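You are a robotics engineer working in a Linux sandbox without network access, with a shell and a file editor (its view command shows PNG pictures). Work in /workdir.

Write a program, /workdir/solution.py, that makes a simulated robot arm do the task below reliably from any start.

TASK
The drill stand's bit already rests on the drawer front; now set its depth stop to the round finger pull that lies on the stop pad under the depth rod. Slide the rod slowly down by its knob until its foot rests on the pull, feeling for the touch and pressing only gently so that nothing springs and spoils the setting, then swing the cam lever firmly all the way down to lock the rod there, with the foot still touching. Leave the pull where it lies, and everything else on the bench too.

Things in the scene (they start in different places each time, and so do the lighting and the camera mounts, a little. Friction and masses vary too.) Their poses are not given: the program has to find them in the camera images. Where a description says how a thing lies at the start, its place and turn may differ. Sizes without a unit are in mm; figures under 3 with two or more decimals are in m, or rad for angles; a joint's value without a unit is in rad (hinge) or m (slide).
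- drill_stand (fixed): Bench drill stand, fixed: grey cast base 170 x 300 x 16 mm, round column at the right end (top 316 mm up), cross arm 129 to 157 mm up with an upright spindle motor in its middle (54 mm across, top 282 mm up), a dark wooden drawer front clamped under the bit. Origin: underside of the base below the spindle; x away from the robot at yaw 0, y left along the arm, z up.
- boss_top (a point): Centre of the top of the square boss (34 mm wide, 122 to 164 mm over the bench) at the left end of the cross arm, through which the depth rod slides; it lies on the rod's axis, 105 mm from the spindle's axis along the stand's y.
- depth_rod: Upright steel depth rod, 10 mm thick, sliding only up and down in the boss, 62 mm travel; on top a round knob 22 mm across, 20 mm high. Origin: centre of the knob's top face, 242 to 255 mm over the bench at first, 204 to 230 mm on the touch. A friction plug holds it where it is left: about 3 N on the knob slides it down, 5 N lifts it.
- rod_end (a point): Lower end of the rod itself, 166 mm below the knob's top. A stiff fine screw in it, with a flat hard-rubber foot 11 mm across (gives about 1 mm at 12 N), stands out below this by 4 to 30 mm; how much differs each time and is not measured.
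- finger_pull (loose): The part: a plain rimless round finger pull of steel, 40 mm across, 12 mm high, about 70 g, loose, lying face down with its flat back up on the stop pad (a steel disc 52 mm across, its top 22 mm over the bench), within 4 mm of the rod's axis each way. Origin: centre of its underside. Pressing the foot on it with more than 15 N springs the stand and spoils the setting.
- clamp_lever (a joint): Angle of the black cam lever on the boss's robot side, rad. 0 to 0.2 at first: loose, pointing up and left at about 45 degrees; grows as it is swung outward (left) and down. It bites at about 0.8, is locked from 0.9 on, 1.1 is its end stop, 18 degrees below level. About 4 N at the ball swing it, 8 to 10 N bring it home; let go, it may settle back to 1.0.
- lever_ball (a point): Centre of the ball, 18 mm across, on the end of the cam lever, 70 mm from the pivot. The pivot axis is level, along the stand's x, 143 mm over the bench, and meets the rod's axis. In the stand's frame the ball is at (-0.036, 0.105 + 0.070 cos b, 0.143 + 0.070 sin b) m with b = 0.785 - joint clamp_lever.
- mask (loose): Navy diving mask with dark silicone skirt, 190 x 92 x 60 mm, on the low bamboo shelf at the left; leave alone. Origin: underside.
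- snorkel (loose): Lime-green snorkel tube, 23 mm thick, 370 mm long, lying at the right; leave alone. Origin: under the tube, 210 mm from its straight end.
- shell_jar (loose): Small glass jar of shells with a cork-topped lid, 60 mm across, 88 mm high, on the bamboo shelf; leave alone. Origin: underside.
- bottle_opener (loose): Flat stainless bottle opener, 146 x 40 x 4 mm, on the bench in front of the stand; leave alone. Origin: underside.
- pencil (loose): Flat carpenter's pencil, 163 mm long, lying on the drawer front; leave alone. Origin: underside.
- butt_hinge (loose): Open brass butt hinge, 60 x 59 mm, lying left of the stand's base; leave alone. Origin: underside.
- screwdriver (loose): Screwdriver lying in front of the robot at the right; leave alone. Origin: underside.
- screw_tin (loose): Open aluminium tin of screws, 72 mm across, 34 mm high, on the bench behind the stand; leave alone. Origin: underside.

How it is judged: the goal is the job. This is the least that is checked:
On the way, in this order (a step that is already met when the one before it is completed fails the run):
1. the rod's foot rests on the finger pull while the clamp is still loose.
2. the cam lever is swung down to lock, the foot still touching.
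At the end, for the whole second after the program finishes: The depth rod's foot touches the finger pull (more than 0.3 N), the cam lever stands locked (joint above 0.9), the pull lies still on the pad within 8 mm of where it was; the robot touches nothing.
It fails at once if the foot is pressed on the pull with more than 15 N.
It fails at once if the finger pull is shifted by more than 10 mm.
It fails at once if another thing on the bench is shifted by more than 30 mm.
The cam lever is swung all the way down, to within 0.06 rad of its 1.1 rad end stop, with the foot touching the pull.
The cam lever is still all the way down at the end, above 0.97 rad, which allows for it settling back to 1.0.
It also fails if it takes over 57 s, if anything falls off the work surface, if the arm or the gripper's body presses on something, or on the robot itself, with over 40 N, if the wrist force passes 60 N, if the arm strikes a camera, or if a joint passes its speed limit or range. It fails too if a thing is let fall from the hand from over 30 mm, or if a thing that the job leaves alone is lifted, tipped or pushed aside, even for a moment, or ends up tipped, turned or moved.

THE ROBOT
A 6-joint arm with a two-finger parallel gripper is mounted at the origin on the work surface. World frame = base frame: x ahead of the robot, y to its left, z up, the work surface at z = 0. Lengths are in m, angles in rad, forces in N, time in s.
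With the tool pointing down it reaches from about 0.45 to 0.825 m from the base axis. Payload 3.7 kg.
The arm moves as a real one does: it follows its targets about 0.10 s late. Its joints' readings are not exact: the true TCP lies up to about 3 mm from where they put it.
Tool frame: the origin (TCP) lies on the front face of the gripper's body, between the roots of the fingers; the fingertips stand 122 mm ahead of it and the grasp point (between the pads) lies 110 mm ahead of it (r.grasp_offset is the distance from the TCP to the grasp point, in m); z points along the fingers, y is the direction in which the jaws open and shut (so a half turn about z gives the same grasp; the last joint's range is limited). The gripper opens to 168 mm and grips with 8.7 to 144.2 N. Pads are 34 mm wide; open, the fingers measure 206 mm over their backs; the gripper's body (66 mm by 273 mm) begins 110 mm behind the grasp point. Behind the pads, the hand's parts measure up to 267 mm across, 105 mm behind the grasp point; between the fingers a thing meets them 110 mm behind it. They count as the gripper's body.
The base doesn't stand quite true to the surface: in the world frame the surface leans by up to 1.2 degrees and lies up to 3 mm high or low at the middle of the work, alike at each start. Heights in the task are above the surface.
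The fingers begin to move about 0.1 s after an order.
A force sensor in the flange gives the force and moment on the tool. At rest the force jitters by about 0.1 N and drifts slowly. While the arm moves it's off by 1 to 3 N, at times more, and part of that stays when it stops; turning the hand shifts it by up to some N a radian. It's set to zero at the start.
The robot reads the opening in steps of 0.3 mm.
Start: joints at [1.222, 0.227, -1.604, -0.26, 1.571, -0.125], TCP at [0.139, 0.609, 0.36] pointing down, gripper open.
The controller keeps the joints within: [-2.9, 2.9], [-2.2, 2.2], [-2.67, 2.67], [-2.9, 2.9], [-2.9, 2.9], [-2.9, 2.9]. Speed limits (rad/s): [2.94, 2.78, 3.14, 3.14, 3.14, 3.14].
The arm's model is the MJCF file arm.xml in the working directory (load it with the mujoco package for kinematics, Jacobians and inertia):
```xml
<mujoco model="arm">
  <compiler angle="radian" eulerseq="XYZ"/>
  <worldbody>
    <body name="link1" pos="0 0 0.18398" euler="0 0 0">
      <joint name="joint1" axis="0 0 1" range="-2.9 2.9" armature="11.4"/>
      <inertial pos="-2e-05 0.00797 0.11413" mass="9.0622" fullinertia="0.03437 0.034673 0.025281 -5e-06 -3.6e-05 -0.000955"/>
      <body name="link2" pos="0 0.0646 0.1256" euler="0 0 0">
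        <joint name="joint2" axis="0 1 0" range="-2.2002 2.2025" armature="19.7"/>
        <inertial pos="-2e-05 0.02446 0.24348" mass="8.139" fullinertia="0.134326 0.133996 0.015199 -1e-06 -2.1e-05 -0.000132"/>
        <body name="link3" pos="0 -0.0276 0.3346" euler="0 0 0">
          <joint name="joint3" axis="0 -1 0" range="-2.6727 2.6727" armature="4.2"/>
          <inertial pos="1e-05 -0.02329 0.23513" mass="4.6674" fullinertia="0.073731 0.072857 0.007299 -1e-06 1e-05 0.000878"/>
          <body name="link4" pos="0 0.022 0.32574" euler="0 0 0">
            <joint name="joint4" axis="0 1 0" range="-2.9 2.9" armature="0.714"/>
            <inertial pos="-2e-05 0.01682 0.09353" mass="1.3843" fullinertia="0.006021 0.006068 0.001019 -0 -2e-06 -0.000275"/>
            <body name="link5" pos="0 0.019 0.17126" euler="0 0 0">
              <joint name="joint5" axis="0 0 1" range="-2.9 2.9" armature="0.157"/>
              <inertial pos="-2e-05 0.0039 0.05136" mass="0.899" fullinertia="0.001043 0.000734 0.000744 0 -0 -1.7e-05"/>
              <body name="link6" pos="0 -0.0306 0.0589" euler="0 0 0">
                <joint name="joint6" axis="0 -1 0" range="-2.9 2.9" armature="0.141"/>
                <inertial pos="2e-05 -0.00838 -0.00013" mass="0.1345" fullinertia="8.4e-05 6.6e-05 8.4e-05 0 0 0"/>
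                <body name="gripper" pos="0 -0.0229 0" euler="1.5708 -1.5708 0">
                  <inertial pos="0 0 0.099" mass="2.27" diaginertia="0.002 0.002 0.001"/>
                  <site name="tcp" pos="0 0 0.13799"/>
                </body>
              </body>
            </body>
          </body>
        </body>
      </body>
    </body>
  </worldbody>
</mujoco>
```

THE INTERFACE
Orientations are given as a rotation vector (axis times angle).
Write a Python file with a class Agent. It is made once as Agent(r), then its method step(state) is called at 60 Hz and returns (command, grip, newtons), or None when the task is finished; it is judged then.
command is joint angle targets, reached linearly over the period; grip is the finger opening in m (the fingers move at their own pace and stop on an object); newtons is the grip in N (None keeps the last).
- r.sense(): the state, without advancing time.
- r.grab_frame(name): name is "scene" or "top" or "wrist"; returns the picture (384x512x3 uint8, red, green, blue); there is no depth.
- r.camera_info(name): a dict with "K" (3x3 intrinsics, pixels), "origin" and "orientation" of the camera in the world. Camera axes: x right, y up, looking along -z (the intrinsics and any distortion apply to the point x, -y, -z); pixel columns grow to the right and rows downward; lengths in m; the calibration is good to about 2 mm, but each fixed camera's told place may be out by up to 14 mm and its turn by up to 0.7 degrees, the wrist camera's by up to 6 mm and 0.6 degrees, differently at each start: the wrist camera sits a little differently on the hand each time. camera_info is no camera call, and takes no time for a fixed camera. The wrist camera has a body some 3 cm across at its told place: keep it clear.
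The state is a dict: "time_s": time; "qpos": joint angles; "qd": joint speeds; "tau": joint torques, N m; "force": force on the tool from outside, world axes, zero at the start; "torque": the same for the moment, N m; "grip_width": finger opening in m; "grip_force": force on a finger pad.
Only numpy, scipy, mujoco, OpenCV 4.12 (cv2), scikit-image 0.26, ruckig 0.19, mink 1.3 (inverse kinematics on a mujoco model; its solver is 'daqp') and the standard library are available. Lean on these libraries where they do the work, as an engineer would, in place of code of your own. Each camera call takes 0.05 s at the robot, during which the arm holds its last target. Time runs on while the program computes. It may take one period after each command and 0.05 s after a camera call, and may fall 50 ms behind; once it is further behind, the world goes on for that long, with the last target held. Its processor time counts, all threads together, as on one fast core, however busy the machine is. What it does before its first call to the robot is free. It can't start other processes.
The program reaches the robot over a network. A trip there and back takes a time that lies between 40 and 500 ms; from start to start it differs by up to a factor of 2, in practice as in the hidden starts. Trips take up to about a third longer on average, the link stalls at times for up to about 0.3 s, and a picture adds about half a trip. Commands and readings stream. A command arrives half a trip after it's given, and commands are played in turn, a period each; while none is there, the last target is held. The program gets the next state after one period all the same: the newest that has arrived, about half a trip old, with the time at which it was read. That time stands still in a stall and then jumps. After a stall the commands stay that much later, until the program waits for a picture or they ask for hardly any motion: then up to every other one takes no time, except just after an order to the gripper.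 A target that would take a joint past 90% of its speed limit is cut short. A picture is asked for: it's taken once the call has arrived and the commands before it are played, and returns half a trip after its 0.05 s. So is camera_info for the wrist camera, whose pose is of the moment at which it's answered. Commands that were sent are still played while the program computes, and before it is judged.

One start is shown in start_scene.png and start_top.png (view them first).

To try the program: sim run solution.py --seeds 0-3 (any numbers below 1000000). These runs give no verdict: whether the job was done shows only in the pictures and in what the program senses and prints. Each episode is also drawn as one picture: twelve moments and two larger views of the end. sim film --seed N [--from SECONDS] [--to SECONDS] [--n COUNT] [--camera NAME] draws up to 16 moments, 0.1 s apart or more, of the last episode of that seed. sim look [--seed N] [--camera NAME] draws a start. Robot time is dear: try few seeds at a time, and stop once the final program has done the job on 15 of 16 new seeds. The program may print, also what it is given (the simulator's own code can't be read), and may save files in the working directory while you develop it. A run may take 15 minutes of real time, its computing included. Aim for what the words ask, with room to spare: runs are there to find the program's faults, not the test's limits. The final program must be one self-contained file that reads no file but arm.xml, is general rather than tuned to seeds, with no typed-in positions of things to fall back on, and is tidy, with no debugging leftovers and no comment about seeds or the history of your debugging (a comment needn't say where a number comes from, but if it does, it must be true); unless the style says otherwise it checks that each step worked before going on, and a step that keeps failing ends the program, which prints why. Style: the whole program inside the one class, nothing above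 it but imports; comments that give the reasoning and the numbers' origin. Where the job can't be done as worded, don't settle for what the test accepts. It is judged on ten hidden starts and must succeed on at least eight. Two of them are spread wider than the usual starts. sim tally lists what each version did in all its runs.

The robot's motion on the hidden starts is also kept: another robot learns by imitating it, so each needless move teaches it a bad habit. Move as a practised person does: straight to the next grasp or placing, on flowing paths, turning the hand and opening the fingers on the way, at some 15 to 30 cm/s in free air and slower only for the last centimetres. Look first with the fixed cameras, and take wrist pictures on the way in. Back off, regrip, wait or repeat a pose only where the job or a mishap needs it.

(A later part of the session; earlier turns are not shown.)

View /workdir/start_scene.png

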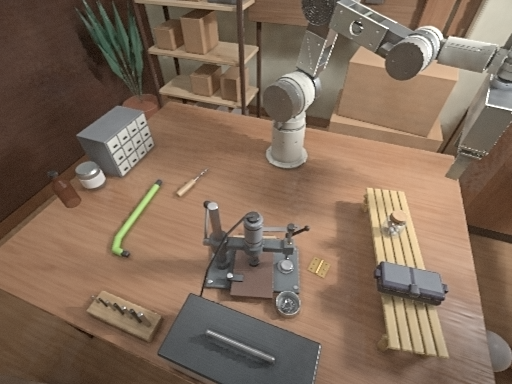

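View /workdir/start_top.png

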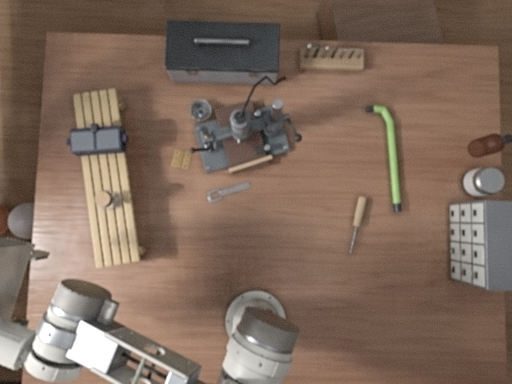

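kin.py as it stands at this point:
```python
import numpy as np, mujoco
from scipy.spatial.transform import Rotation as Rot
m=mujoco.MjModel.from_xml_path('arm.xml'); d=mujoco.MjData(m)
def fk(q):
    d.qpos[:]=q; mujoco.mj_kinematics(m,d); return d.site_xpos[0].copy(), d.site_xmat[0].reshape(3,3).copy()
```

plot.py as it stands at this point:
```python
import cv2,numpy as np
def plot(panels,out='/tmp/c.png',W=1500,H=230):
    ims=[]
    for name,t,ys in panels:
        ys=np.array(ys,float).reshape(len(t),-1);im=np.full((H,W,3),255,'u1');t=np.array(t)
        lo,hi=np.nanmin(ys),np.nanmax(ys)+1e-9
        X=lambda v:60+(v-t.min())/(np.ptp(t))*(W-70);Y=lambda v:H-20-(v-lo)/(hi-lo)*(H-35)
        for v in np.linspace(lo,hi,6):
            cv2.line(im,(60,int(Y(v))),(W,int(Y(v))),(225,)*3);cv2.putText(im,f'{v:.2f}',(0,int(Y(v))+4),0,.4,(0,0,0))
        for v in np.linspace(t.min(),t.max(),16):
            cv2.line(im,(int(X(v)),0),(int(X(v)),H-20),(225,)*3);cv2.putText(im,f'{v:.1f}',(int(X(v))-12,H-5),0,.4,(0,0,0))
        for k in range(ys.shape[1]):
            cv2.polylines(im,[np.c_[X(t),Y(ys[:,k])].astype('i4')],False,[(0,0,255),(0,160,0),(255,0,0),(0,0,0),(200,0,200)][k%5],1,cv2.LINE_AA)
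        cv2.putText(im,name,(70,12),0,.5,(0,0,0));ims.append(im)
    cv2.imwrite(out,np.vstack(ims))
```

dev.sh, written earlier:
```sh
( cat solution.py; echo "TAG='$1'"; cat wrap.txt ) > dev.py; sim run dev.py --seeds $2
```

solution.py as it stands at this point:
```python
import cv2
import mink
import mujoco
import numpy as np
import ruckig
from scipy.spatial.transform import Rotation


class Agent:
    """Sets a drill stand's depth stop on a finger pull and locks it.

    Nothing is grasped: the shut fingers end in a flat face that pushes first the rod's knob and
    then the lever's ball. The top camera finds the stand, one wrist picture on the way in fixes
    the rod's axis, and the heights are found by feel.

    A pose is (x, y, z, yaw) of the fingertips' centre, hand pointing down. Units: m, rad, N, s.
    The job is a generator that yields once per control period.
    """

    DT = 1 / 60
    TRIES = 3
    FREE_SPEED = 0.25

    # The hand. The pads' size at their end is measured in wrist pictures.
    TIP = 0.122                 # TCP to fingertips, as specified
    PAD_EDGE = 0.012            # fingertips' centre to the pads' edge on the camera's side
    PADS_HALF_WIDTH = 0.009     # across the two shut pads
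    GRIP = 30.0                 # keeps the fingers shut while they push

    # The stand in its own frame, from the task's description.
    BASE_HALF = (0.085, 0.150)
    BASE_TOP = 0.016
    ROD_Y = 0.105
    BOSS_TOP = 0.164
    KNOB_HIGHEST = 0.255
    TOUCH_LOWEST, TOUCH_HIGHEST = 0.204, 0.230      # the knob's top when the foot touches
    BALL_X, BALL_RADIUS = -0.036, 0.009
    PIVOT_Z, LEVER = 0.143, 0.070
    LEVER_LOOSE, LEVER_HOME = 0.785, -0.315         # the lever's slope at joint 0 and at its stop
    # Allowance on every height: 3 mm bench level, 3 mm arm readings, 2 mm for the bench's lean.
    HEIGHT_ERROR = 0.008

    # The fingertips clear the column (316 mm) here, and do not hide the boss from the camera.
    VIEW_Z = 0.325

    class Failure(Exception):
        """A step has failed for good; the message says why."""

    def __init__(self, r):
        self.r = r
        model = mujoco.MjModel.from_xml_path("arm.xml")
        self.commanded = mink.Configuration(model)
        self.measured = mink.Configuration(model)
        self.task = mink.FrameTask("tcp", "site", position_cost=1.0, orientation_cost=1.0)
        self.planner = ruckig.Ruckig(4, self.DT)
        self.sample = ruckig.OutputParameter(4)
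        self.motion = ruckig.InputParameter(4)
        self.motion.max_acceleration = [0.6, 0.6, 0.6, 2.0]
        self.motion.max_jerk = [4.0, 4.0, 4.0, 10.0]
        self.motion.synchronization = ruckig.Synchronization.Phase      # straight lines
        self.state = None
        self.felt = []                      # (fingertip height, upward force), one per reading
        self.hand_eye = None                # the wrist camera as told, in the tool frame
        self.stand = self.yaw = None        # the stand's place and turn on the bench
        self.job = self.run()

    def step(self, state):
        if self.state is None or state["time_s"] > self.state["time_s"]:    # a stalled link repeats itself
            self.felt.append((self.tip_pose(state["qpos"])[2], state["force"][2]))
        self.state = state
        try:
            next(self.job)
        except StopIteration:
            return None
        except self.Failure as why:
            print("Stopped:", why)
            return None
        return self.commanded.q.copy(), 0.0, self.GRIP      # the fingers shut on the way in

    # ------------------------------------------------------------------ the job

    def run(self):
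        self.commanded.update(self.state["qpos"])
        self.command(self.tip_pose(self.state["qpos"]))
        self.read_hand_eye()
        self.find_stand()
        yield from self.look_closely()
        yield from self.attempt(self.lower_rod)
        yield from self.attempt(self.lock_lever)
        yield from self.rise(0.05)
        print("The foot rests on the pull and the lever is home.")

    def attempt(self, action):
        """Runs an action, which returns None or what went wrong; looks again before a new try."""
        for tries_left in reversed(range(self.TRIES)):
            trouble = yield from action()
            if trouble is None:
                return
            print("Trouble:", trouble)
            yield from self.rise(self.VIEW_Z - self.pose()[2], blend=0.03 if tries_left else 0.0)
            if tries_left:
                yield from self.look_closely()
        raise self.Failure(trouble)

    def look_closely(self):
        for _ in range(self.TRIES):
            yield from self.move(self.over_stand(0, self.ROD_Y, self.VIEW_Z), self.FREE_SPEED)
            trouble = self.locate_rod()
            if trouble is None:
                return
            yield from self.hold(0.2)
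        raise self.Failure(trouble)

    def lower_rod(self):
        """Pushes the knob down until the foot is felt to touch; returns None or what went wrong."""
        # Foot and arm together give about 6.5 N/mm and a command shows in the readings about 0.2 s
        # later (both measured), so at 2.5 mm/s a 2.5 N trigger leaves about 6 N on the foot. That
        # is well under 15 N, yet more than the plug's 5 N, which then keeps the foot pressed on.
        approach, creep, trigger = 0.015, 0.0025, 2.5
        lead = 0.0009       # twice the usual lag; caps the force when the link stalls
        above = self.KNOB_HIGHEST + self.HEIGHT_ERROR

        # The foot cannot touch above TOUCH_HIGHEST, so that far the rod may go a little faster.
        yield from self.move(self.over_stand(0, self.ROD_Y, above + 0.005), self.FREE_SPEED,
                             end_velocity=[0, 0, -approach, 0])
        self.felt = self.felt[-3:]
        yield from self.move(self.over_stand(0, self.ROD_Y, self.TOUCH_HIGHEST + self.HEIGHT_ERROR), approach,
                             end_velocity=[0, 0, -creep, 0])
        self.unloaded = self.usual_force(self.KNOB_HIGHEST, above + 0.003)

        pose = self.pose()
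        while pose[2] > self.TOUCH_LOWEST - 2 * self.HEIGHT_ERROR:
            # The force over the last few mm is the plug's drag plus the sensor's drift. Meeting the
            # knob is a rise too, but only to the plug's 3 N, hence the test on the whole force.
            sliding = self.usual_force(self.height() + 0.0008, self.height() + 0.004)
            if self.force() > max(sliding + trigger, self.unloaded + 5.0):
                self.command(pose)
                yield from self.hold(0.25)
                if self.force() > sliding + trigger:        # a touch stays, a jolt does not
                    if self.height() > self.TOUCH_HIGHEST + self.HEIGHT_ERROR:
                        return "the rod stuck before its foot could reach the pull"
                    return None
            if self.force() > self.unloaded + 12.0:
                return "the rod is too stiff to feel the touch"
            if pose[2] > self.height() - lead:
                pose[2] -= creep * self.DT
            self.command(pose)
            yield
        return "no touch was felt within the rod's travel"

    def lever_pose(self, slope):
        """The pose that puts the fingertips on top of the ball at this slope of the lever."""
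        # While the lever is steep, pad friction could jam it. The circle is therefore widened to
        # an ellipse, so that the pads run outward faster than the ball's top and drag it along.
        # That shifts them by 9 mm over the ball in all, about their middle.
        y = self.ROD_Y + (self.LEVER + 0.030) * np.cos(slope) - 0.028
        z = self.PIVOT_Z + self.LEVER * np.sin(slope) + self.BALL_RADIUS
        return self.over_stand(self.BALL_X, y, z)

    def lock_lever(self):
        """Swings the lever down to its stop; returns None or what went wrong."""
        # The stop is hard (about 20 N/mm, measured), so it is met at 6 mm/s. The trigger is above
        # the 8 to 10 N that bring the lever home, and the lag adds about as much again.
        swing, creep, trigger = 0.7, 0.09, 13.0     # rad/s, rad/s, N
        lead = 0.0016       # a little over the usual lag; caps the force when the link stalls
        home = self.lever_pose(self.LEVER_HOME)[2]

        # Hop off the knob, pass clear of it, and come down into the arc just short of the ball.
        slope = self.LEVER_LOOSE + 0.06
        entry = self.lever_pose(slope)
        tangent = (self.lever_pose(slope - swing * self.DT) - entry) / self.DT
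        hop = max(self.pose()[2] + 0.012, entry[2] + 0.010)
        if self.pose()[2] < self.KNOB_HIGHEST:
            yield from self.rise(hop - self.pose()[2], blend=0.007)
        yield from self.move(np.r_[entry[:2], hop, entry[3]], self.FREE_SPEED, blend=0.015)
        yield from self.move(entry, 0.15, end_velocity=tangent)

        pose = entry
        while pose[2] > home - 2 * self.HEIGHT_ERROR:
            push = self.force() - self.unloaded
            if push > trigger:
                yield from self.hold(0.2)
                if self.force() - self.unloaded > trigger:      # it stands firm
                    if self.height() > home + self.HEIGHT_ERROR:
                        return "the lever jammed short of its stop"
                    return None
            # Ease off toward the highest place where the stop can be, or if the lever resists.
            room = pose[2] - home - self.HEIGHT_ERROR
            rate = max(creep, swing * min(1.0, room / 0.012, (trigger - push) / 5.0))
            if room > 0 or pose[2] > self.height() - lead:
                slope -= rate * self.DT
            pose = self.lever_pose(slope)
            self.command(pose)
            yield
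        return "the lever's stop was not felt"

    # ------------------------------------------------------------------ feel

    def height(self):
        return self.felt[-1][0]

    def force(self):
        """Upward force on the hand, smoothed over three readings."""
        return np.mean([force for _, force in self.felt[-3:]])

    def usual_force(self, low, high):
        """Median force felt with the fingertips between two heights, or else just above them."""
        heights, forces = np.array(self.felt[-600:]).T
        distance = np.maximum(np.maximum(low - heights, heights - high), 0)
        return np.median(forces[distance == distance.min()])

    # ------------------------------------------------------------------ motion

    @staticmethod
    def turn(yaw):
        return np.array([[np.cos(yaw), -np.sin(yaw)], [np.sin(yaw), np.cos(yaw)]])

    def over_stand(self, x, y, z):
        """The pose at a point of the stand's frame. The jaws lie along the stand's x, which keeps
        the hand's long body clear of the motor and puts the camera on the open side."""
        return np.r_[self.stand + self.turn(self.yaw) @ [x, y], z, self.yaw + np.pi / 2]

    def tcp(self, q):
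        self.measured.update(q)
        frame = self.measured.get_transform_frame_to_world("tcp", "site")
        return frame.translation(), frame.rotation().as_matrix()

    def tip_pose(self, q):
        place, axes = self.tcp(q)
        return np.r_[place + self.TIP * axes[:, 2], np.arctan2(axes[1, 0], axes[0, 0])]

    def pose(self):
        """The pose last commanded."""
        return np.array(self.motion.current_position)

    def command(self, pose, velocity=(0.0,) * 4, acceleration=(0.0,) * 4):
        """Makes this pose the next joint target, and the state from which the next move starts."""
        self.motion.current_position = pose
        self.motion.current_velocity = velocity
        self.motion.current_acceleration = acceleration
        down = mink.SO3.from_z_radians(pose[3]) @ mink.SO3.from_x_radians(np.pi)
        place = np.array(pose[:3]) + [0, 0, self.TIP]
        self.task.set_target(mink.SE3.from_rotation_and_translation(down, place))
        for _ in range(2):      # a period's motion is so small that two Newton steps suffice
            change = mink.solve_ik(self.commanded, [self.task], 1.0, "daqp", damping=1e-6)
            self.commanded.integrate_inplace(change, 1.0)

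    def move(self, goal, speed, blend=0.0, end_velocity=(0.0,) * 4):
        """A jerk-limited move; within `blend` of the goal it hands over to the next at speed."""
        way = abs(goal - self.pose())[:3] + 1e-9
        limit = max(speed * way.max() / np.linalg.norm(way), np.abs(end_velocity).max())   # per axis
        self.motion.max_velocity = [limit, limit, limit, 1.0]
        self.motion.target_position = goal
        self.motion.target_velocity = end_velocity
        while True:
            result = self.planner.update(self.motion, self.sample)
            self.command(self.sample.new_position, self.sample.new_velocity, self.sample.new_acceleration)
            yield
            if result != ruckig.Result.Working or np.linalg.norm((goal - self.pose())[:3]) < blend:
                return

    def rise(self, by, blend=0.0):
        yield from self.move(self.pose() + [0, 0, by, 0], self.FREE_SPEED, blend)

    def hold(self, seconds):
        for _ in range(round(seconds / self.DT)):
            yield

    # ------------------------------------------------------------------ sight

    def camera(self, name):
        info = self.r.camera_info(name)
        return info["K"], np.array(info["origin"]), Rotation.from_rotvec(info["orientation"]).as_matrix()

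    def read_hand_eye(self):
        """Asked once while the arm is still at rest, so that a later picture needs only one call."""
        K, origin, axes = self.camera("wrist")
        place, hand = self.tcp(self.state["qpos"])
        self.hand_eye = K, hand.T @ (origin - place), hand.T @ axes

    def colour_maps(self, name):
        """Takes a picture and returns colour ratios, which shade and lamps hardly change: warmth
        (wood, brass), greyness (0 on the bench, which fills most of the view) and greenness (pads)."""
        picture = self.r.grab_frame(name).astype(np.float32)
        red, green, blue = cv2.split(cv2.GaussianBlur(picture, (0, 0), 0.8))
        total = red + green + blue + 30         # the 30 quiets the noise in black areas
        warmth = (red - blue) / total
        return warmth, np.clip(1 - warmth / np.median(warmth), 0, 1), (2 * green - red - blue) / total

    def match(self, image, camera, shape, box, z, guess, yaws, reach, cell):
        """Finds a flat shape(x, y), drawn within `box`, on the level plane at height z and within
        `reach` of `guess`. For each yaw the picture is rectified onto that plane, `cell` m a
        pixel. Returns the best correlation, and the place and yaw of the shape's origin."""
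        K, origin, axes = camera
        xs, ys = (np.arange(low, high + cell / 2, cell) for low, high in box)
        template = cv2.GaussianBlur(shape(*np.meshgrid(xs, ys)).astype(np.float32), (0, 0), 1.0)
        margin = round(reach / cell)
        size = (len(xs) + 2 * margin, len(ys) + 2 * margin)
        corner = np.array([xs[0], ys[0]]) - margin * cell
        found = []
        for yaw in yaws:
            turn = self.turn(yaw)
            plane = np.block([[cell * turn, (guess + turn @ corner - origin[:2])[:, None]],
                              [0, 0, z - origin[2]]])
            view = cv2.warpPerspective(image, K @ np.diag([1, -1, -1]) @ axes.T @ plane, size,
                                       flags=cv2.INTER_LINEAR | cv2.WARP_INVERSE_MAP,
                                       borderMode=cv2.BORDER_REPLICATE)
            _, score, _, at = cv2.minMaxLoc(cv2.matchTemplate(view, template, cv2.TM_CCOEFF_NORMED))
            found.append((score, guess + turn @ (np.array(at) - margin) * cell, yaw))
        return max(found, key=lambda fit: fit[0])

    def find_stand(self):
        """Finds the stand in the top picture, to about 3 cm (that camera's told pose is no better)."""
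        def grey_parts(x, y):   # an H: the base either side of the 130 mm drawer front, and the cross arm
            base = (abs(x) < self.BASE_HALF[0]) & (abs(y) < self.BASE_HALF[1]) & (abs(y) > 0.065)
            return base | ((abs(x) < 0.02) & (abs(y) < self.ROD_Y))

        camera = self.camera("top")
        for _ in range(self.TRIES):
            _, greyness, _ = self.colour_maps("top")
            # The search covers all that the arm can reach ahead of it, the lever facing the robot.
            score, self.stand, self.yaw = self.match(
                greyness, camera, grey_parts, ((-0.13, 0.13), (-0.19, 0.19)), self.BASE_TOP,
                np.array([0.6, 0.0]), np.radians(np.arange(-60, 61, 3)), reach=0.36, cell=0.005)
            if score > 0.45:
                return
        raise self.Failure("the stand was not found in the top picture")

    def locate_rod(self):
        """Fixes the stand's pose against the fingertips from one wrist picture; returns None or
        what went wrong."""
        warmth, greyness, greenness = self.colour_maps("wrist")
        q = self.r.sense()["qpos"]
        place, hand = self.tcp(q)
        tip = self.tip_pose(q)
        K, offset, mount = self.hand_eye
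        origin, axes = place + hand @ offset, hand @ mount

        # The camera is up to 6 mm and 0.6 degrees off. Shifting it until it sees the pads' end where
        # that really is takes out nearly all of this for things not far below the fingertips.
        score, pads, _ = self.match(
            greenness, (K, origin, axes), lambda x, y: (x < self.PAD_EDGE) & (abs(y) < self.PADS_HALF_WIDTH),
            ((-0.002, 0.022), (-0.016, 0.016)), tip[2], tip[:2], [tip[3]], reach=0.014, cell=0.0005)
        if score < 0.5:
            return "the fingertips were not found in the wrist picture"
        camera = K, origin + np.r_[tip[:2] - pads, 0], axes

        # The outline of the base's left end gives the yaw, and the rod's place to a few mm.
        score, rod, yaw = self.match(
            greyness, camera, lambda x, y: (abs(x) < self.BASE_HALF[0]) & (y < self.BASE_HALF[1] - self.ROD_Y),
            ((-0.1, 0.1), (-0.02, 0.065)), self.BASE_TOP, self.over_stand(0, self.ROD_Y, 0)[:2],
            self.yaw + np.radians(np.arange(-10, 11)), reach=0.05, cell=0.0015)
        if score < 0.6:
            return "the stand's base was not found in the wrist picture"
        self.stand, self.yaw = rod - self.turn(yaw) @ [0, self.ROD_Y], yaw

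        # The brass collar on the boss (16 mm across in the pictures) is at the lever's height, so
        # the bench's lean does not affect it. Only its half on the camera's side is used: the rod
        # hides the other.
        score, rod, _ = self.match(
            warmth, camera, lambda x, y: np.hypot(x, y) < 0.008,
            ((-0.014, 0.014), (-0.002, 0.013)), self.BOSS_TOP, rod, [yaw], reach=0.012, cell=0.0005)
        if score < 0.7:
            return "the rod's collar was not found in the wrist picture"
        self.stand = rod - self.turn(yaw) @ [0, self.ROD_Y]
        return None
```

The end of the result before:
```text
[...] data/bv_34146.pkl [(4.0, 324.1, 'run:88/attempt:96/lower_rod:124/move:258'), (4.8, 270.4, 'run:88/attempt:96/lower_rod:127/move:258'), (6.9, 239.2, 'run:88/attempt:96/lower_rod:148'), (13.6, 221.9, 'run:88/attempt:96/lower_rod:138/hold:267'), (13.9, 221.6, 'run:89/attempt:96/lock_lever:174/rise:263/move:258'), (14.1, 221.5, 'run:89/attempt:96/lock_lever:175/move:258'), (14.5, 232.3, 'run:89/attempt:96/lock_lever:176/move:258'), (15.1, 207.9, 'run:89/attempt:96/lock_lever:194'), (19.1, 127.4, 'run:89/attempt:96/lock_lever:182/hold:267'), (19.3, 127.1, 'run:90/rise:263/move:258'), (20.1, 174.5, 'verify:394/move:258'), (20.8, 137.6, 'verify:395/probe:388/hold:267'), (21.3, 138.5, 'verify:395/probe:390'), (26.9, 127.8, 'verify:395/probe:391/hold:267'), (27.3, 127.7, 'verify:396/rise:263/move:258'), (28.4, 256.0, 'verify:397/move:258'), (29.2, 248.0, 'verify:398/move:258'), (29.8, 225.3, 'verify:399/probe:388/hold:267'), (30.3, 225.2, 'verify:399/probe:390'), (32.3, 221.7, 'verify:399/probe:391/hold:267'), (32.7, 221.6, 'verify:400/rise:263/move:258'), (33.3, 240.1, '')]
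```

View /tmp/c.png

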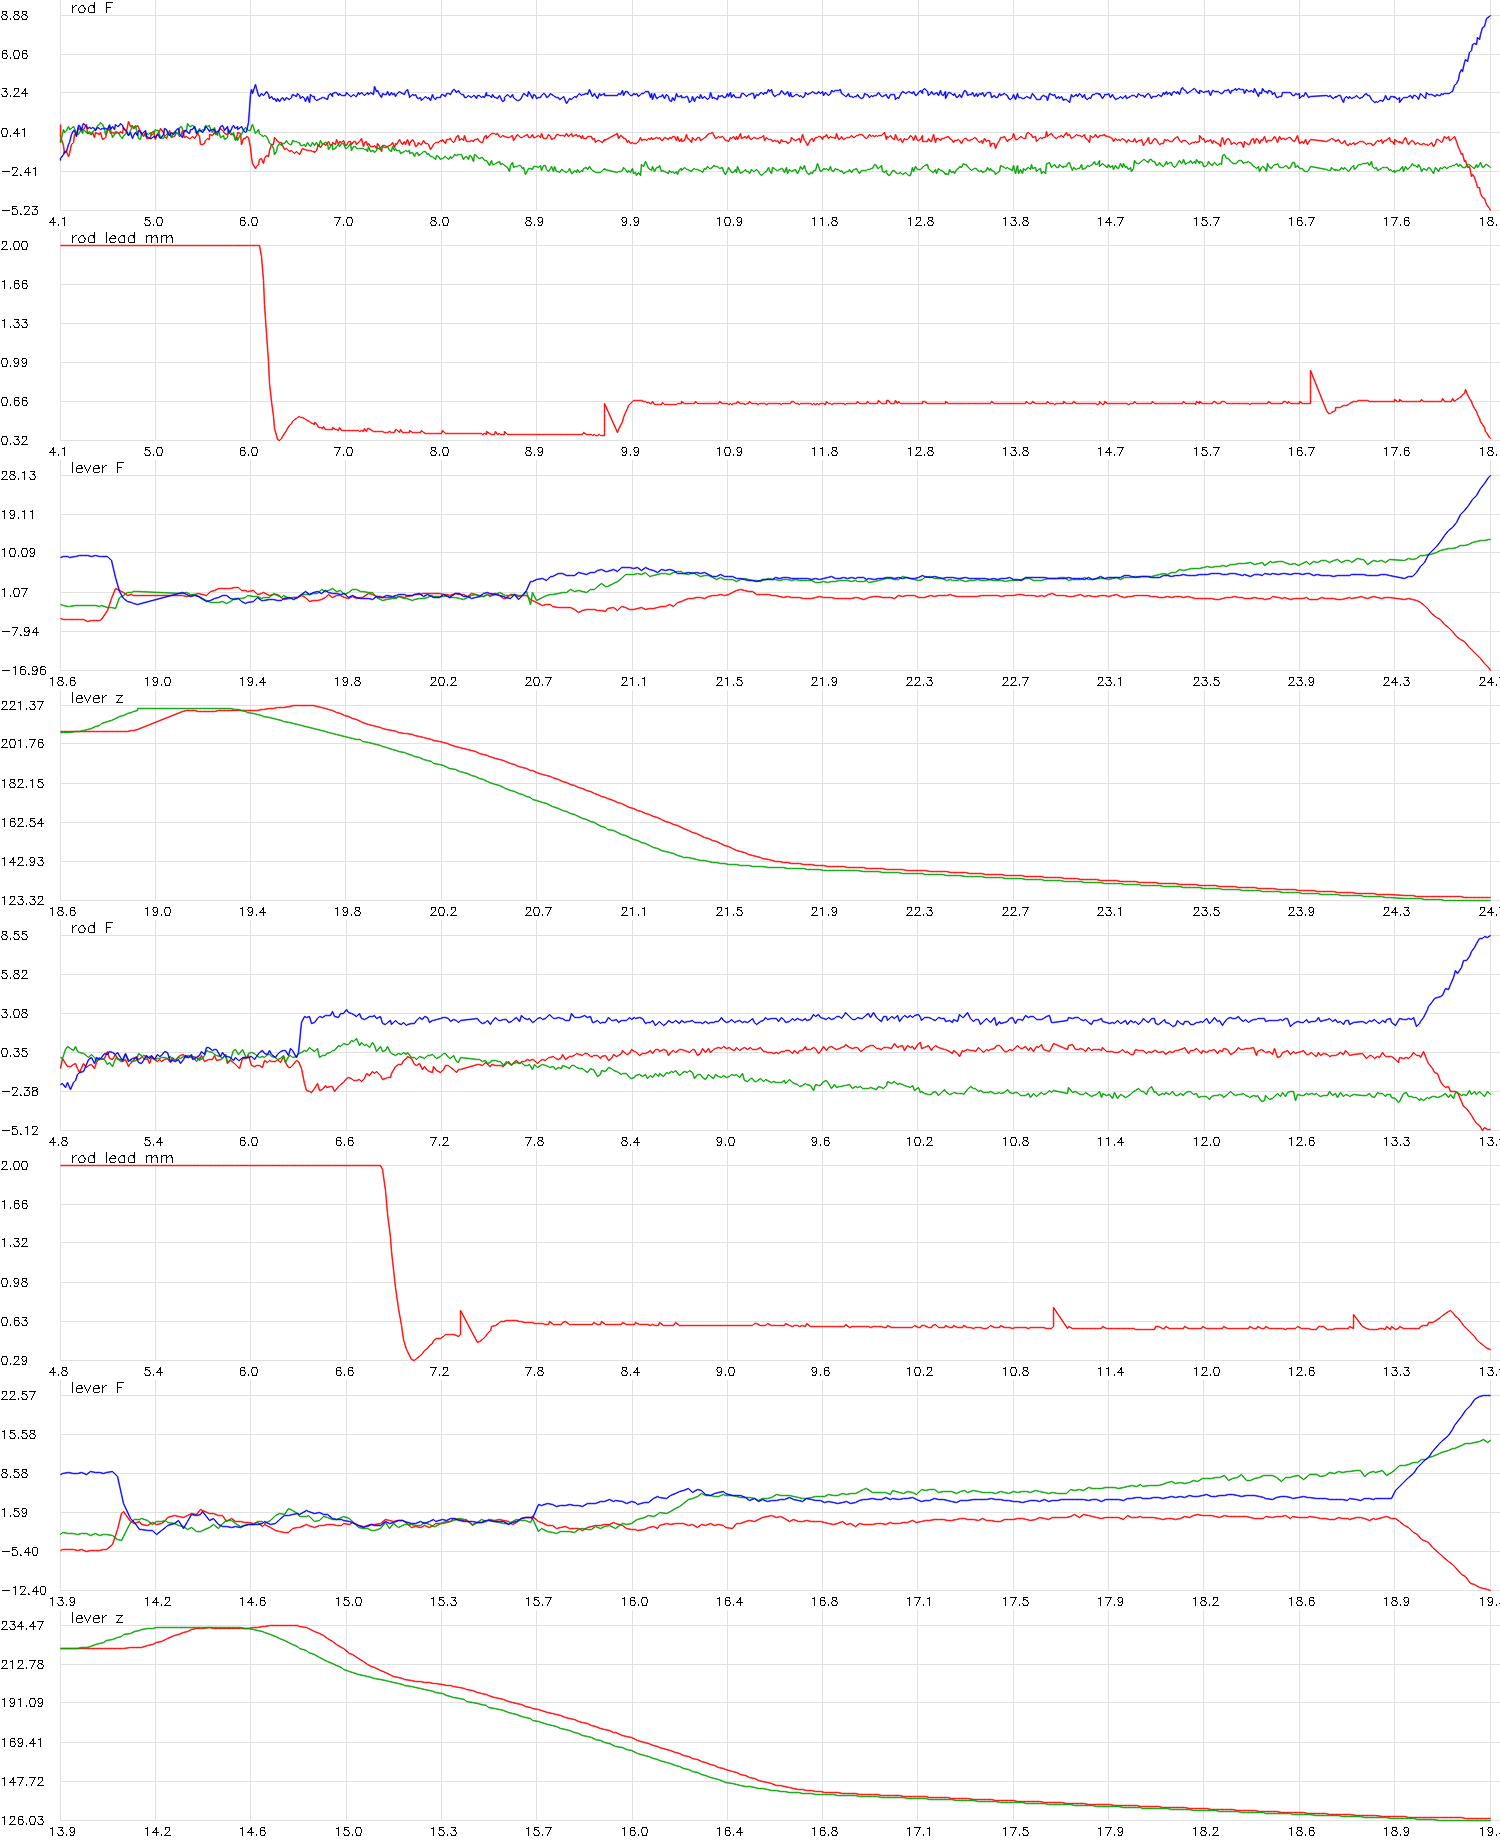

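```bash
cd /workdir; cat > an3.py <<'E'
from kin import *;from plot import *
import pickle,glob,sys
P=[]
for f in sys.argv[1:]:
    D=pickle.load(open(f,'rb'));L=D['log']
    ph=[l[2] for l in L]
    p=np.array([fk(l[0]['qpos'])[0]+.122*fk(l[0]['qpos'])[1][:,2] for l in L])*1e3
    F=np.array([l[0]['force'] for l in L])@Rot.from_euler('z',D['yaw']).as_matrix()
    has=lambda s:np.array([s in x for x in ph])
    zr=p[has('lower_rod'),2].min()
    print('max width',max(l[0]['grip_width'] for l in L[300:]))
    a=has('lower_rod')&(p[:,2]<zr+3);b=has('probe')&(p[:,2]>190)&(p[:,2]<zr+3)
    P+=[('rod first/again',-np.r_[p[a,2],p[b,2][::-1]],np.r_[F[a,2],F[b,2][::-1]])]
    a=has('lock_lever')&(p[:,2]<139);b=has('probe')&(p[:,2]<190)
    P+=[('lever first/again',-np.r_[p[a,2],p[b,2][::-1]],np.r_[F[a],F[b][::-1]])]
plot(P,H=330)
E
python an3.py data/bv_*
```

View /tmp/c.png

```text
max width 0.000334
max width 0.000334
```

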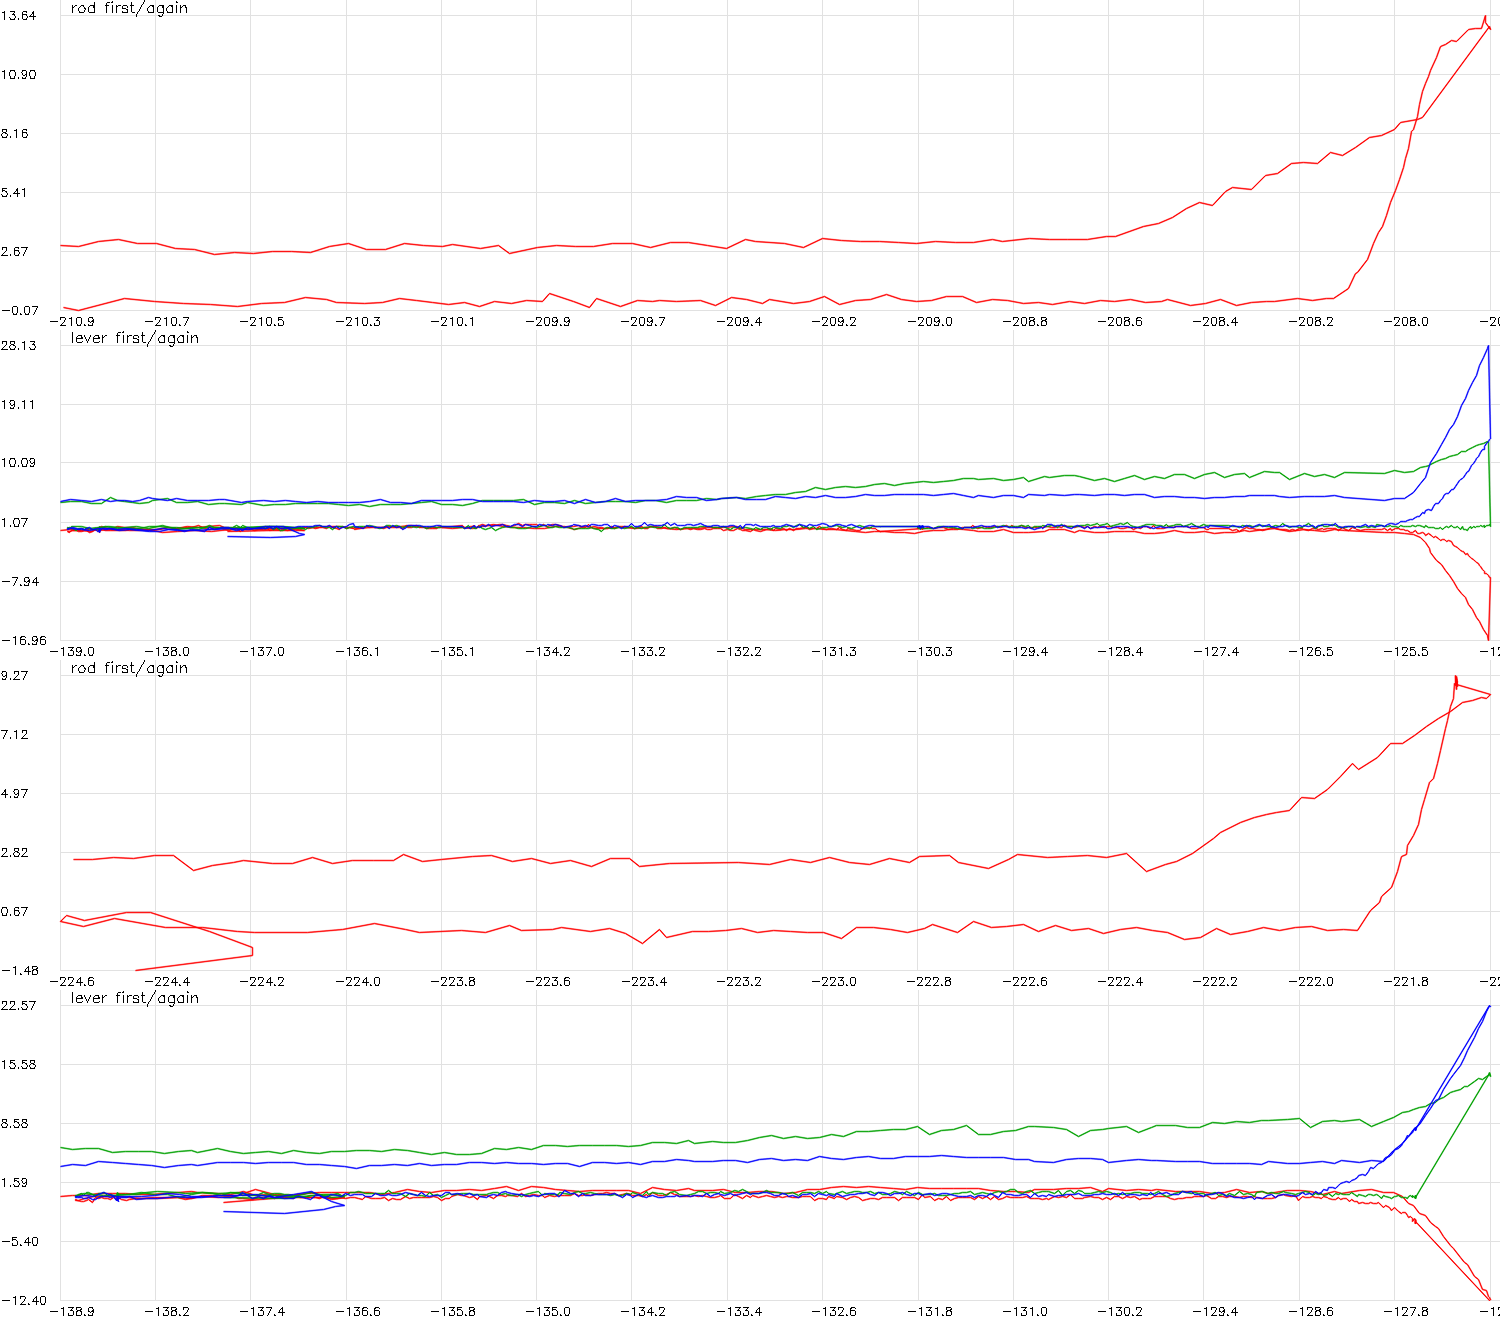

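```bash
cd /workdir; python - <<'E'
s=open('solution.py').read()
def rep(a,b):
    global s
    assert s.count(a)==1,a
    s=s.replace(a,b)
rep("FREE_SPEED = 0.25","FREE_SPEED = 0.28")
rep("""        self.hand_eye = None ""","""        self.unloaded = 0.0                 # what the force sensor reads with nothing touched
        self.hand_eye = None """)
rep("""        print("The foot rests on the pull and the lever is home.")\n""","")
rep("        self.felt = self.felt[-3:]\n","        self.felt = self.felt[-3:]      # readings from fast motion would spoil the medians\n")
rep("""                        return "the rod stuck before its foot could reach the pull"
""","""                        return "the rod stuck before its foot could reach the pull"
                    print(f"The foot touches with {self.force() - sliding:.1f} N, "
                          f"the knob at {1000 * self.height():.1f} mm.")
""")
rep("""                        return "the lever jammed short of its stop"
""","""                        return "the lever jammed short of its stop"
                    print(f"The lever is home with {self.force() - self.unloaded:.0f} N, "
                          f"the ball's top at {1000 * self.height():.1f} mm.")
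""")
rep("""        # That shifts them by 9 mm over the ball in all, about their middle.
        y = self.ROD_Y + (self.LEVER + 0.030) * np.cos(slope) - 0.028
""","""        # Their middle goes from 2 mm inside the ball to 7 mm outside it (they are 34 mm wide), which
        # also keeps their inner edge off the lever's stem for most of the way.
        y = self.ROD_Y + (self.LEVER + 0.030) * np.cos(slope) - 0.023
""")
rep("0.7, 0.09, 13.0","0.7, 0.09, 12.0")
rep("lead = 0.0016 ","lead = 0.0015 ")
rep("an H: the base either side of the 130 mm drawer front, and the cross arm","an H: the cross arm, and the base either side of the drawer front")
rep("""            base = (abs(x) < self.BASE_HALF[0]) & (abs(y) < self.BASE_HALF[1]) & (abs(y) > 0.065)
            return base | ((abs(x) < 0.02) & (abs(y) < self.ROD_Y))""","""            base = (abs(x) < self.BASE_HALF[0]) & (abs(y) < self.BASE_HALF[1])
            drawer = abs(y) <= 0.065        # this and the arm's width are read off the pictures
            return (base & ~drawer) | ((abs(x) < 0.02) & (abs(y) < self.ROD_Y))""")
open('solution.py','w').write(s)
E
bash dev.sh c 10-15 | grep -v drawn
cat > an4.py <<'E'
from kin import *;from plot import *
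import pickle,glob,sys,cv2
P=[];I=[]
for f in sys.argv[1:]:
    D=pickle.load(open(f,'rb'));L=D['log']
    ph=[l[2] for l in L];t=np.array([l[0]['time_s'] for l in L])
    Rz=Rot.from_euler('z',D['yaw']).as_matrix()
    p=(np.array([fk(l[0]['qpos'])[0]+.122*fk(l[0]['qpos'])[1][:,2] for l in L])-np.r_[D['stand'],0])@Rz*1e3
    F=np.array([l[0]['force'] for l in L])@Rz;Fs=np.convolve(F[:,2],np.ones(5)/5,'same')
    has=lambda s:np.array([s in x for x in ph])
    rod=has('lower_rod')&(p[:,2]<262);f0=np.median(F[rod,2][:20]);zk=p[rod&(Fs>f0+1.5),2].max()
    lev=has('lock_lever')&(p[:,1]>140)&(p[:,2]<203);zb=p[lev&(Fs>f0+1.5),2].max();zs=p[lev&(Fs<f0+8),2].min();zt=p[rod,2].min()
    k=has('lock_lever')&(np.hypot(p[:,0],p[:,1]-105)>3)
    clear=np.maximum(np.hypot(np.maximum(abs(p[k,0])-22,0),np.maximum(abs(p[k,1]-105)-17,0))-11,p[k,2]-zt).min()
    print(f,D['stand'].round(2),'knob-stop %.1f ball-stop %.1f touch-stop %.1f stop %.1f foot peak %.1f clear %.1f'%(zk-zs,zb-zs,zt-zs,zs,Fs[rod].max()-np.median(F[rod,2][-120:]),clear))
    P.append(('lever',t[has('lock_lever')],F[has('lock_lever')]))
    I.append(np.vstack([D['pics'][1][1][70:300,150:390,::-1],D['pics'][-1][1][120:300,150:390,::-1]]))
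v=np.linalg.norm(np.diff(np.array([l[1][:3] for l in L]),axis=0),axis=1)*6e4
P.append(('speed',np.arange(len(v))/60,v))
plot(P,H=170);cv2.imwrite('/tmp/d.png',cv2.resize(np.hstack(I),None,fx=1.4,fy=1.4))
E
python an4.py data/a_* data/bv*;python an4.py data/c_*
```

View /tmp/c.png

View /tmp/d.png

```text
seed 10: ran (26.07 s)
  peaks (forces smoothed over 0.04 s; joint_speed as a share of its limit): {'wrist_N': 17.19, 'joint_speed': 0.19}
  printed:
    match 0.78 [-50. -40.] -0.419
    match 0.80 [0.5 4. ] 1.152
    match 0.93 [ -4.5 -12. ] -0.401
    match 0.96 [-0.5  4. ] -0.401
    The foot touches with 5.7 N, the knob at 210.9 mm.
    The lever is home with 14 N, the ball's top at 124.0 mm.
    data/c_35256.pkl
seed 11: ran (22.37 s)
  peaks (forces smoothed over 0.04 s; joint_speed as a share of its limit): {'wrist_N': 15.16, 'joint_speed': 0.21}
  printed:
    match 0.75 [  65. -140.] -0.785
    match 0.80 [-1.5 -3. ] 0.785
    match 0.96 [7.5 4.5] -0.838
    match 0.96 [-2.5  2.5] -0.838
    The foot touches with 5.9 N, the knob at 220.1 mm.
    The lever is home with 13 N, the ball's top at 126.6 mm.
    data/c_31767.pkl
seed 12: ran (22.72 s)
  peaks (forces smoothed over 0.04 s; joint_speed as a share of its limit): {'wrist_N': 26.63, 'joint_speed': 0.22}
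  printed:
    match 0.78 [-100.   -5.] 0.0
    match 0.77 [3. 0.] 1.571
    match 0.94 [-18. -18.] 0.052
    match 0.95 [1.5 2.5] 0.052
    The foot touches with 6.0 N, the knob at 218.2 mm.
    The lever is home with 22 N, the ball's top at 123.8 mm.
    data/c_32938.pkl
seed 13: ran (24.58 s)
  peaks (forces smoothed over 0.04 s; joint_speed as a share of its limit): {'wrist_N': 32.74, 'joint_speed': 0.23}
  printed:
    match 0.75 [10. 20.] 0.209
    match 0.78 [ 2.5 -5. ] 1.779
    match 0.96 [-25.5 -13.5] 0.192
    match 0.96 [-1.  3.] 0.192
    The foot touches with 6.2 N, the knob at 214.6 mm.
    The lever is home with 22 N, the ball's top at 123.0 mm.
    data/c_35001.pkl
seed 14: ran (26.23 s)
  peaks (forces smoothed over 0.04 s; joint_speed as a share of its limit): {'wrist_N': 25.79, 'joint_speed': 0.21}
  printed:
    match 0.75 [  35. -190.] -0.314
    match 0.79 [ 0. -2.] 1.255
    match 0.91 [-33. -15.] -0.175
    match 0.96 [-1.  2.] -0.175
    The foot touches with 4.8 N, the knob at 209.9 mm.
    The lever is home with 22 N, the ball's top at 126.6 mm.
    data/c_34508.pkl
seed 15: ran (26.87 s)
  peaks (forces smoothed over 0.04 s; joint_speed as a share of its limit): {'wrist_N': 17.27, 'joint_speed': 0.2}
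  printed:
    match 0.79 [-75. -70.] -0.471
    match 0.80 [1.  5.5] 1.099
    match 0.93 [ -9. -12.] -0.454
    match 0.96 [-0.  4.] -0.454
    The foot touches with 6.7 N, the knob at 208.7 mm.
    The lever is home with 14 N, the ball's top at 124.2 mm.
    data/c_32688.pkl
6 run
data/a_31006.pkl [ 0.63 -0.02] knob-stop 115.3 ball-stop 65.1 touch-stop 88.0 stop 124.8 foot peak 5.3 clear 9.7
data/a_33838.pkl [ 0.49 -0.12] knob-stop 121.7 ball-stop 68.1 touch-stop 98.5 stop 125.7 foot peak 5.4 clear 11.1
data/bv_32830.pkl [ 0.54 -0.  ] knob-stop 116.4 ball-stop 63.4 touch-stop 82.7 stop 125.2 foot peak 5.9 clear 10.5
data/bv_34146.pkl [ 0.6  -0.16] knob-stop 120.1 ball-stop 59.6 touch-stop 93.9 stop 127.7 foot peak 5.9 clear 10.2
data/c_31767.pkl [ 0.55 -0.14] knob-stop 114.7 ball-stop 67.7 touch-stop 93.3 stop 126.8 foot peak 5.8 clear 11.2
data/c_32688.pkl [ 0.49 -0.03] knob-stop 118.5 ball-stop 70.2 touch-stop 84.2 stop 124.5 foot peak 6.6 clear 11.2
data/c_32938.pkl [ 0.49 -0.02] knob-stop 114.6 ball-stop 64.2 touch-stop 93.8 stop 124.4 foot peak 5.8 clear 10.0
data/c_34508.pkl [ 0.55 -0.2 ] knob-stop 118.4 ball-stop 64.2 touch-stop 82.9 stop 127.1 foot peak 4.7 clear 10.5
data/c_35001.pkl [0.58 0.01] knob-stop 125.4 ball-stop 62.8 touch-stop 91.2 stop 123.4 foot peak 6.0 clear 10.7
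data/c_35256.pkl [ 0.53 -0.02] knob-stop 120.8 ball-stop 64.6 touch-stop 86.5 stop 124.4 foot peak 5.6 clear 10.5
```

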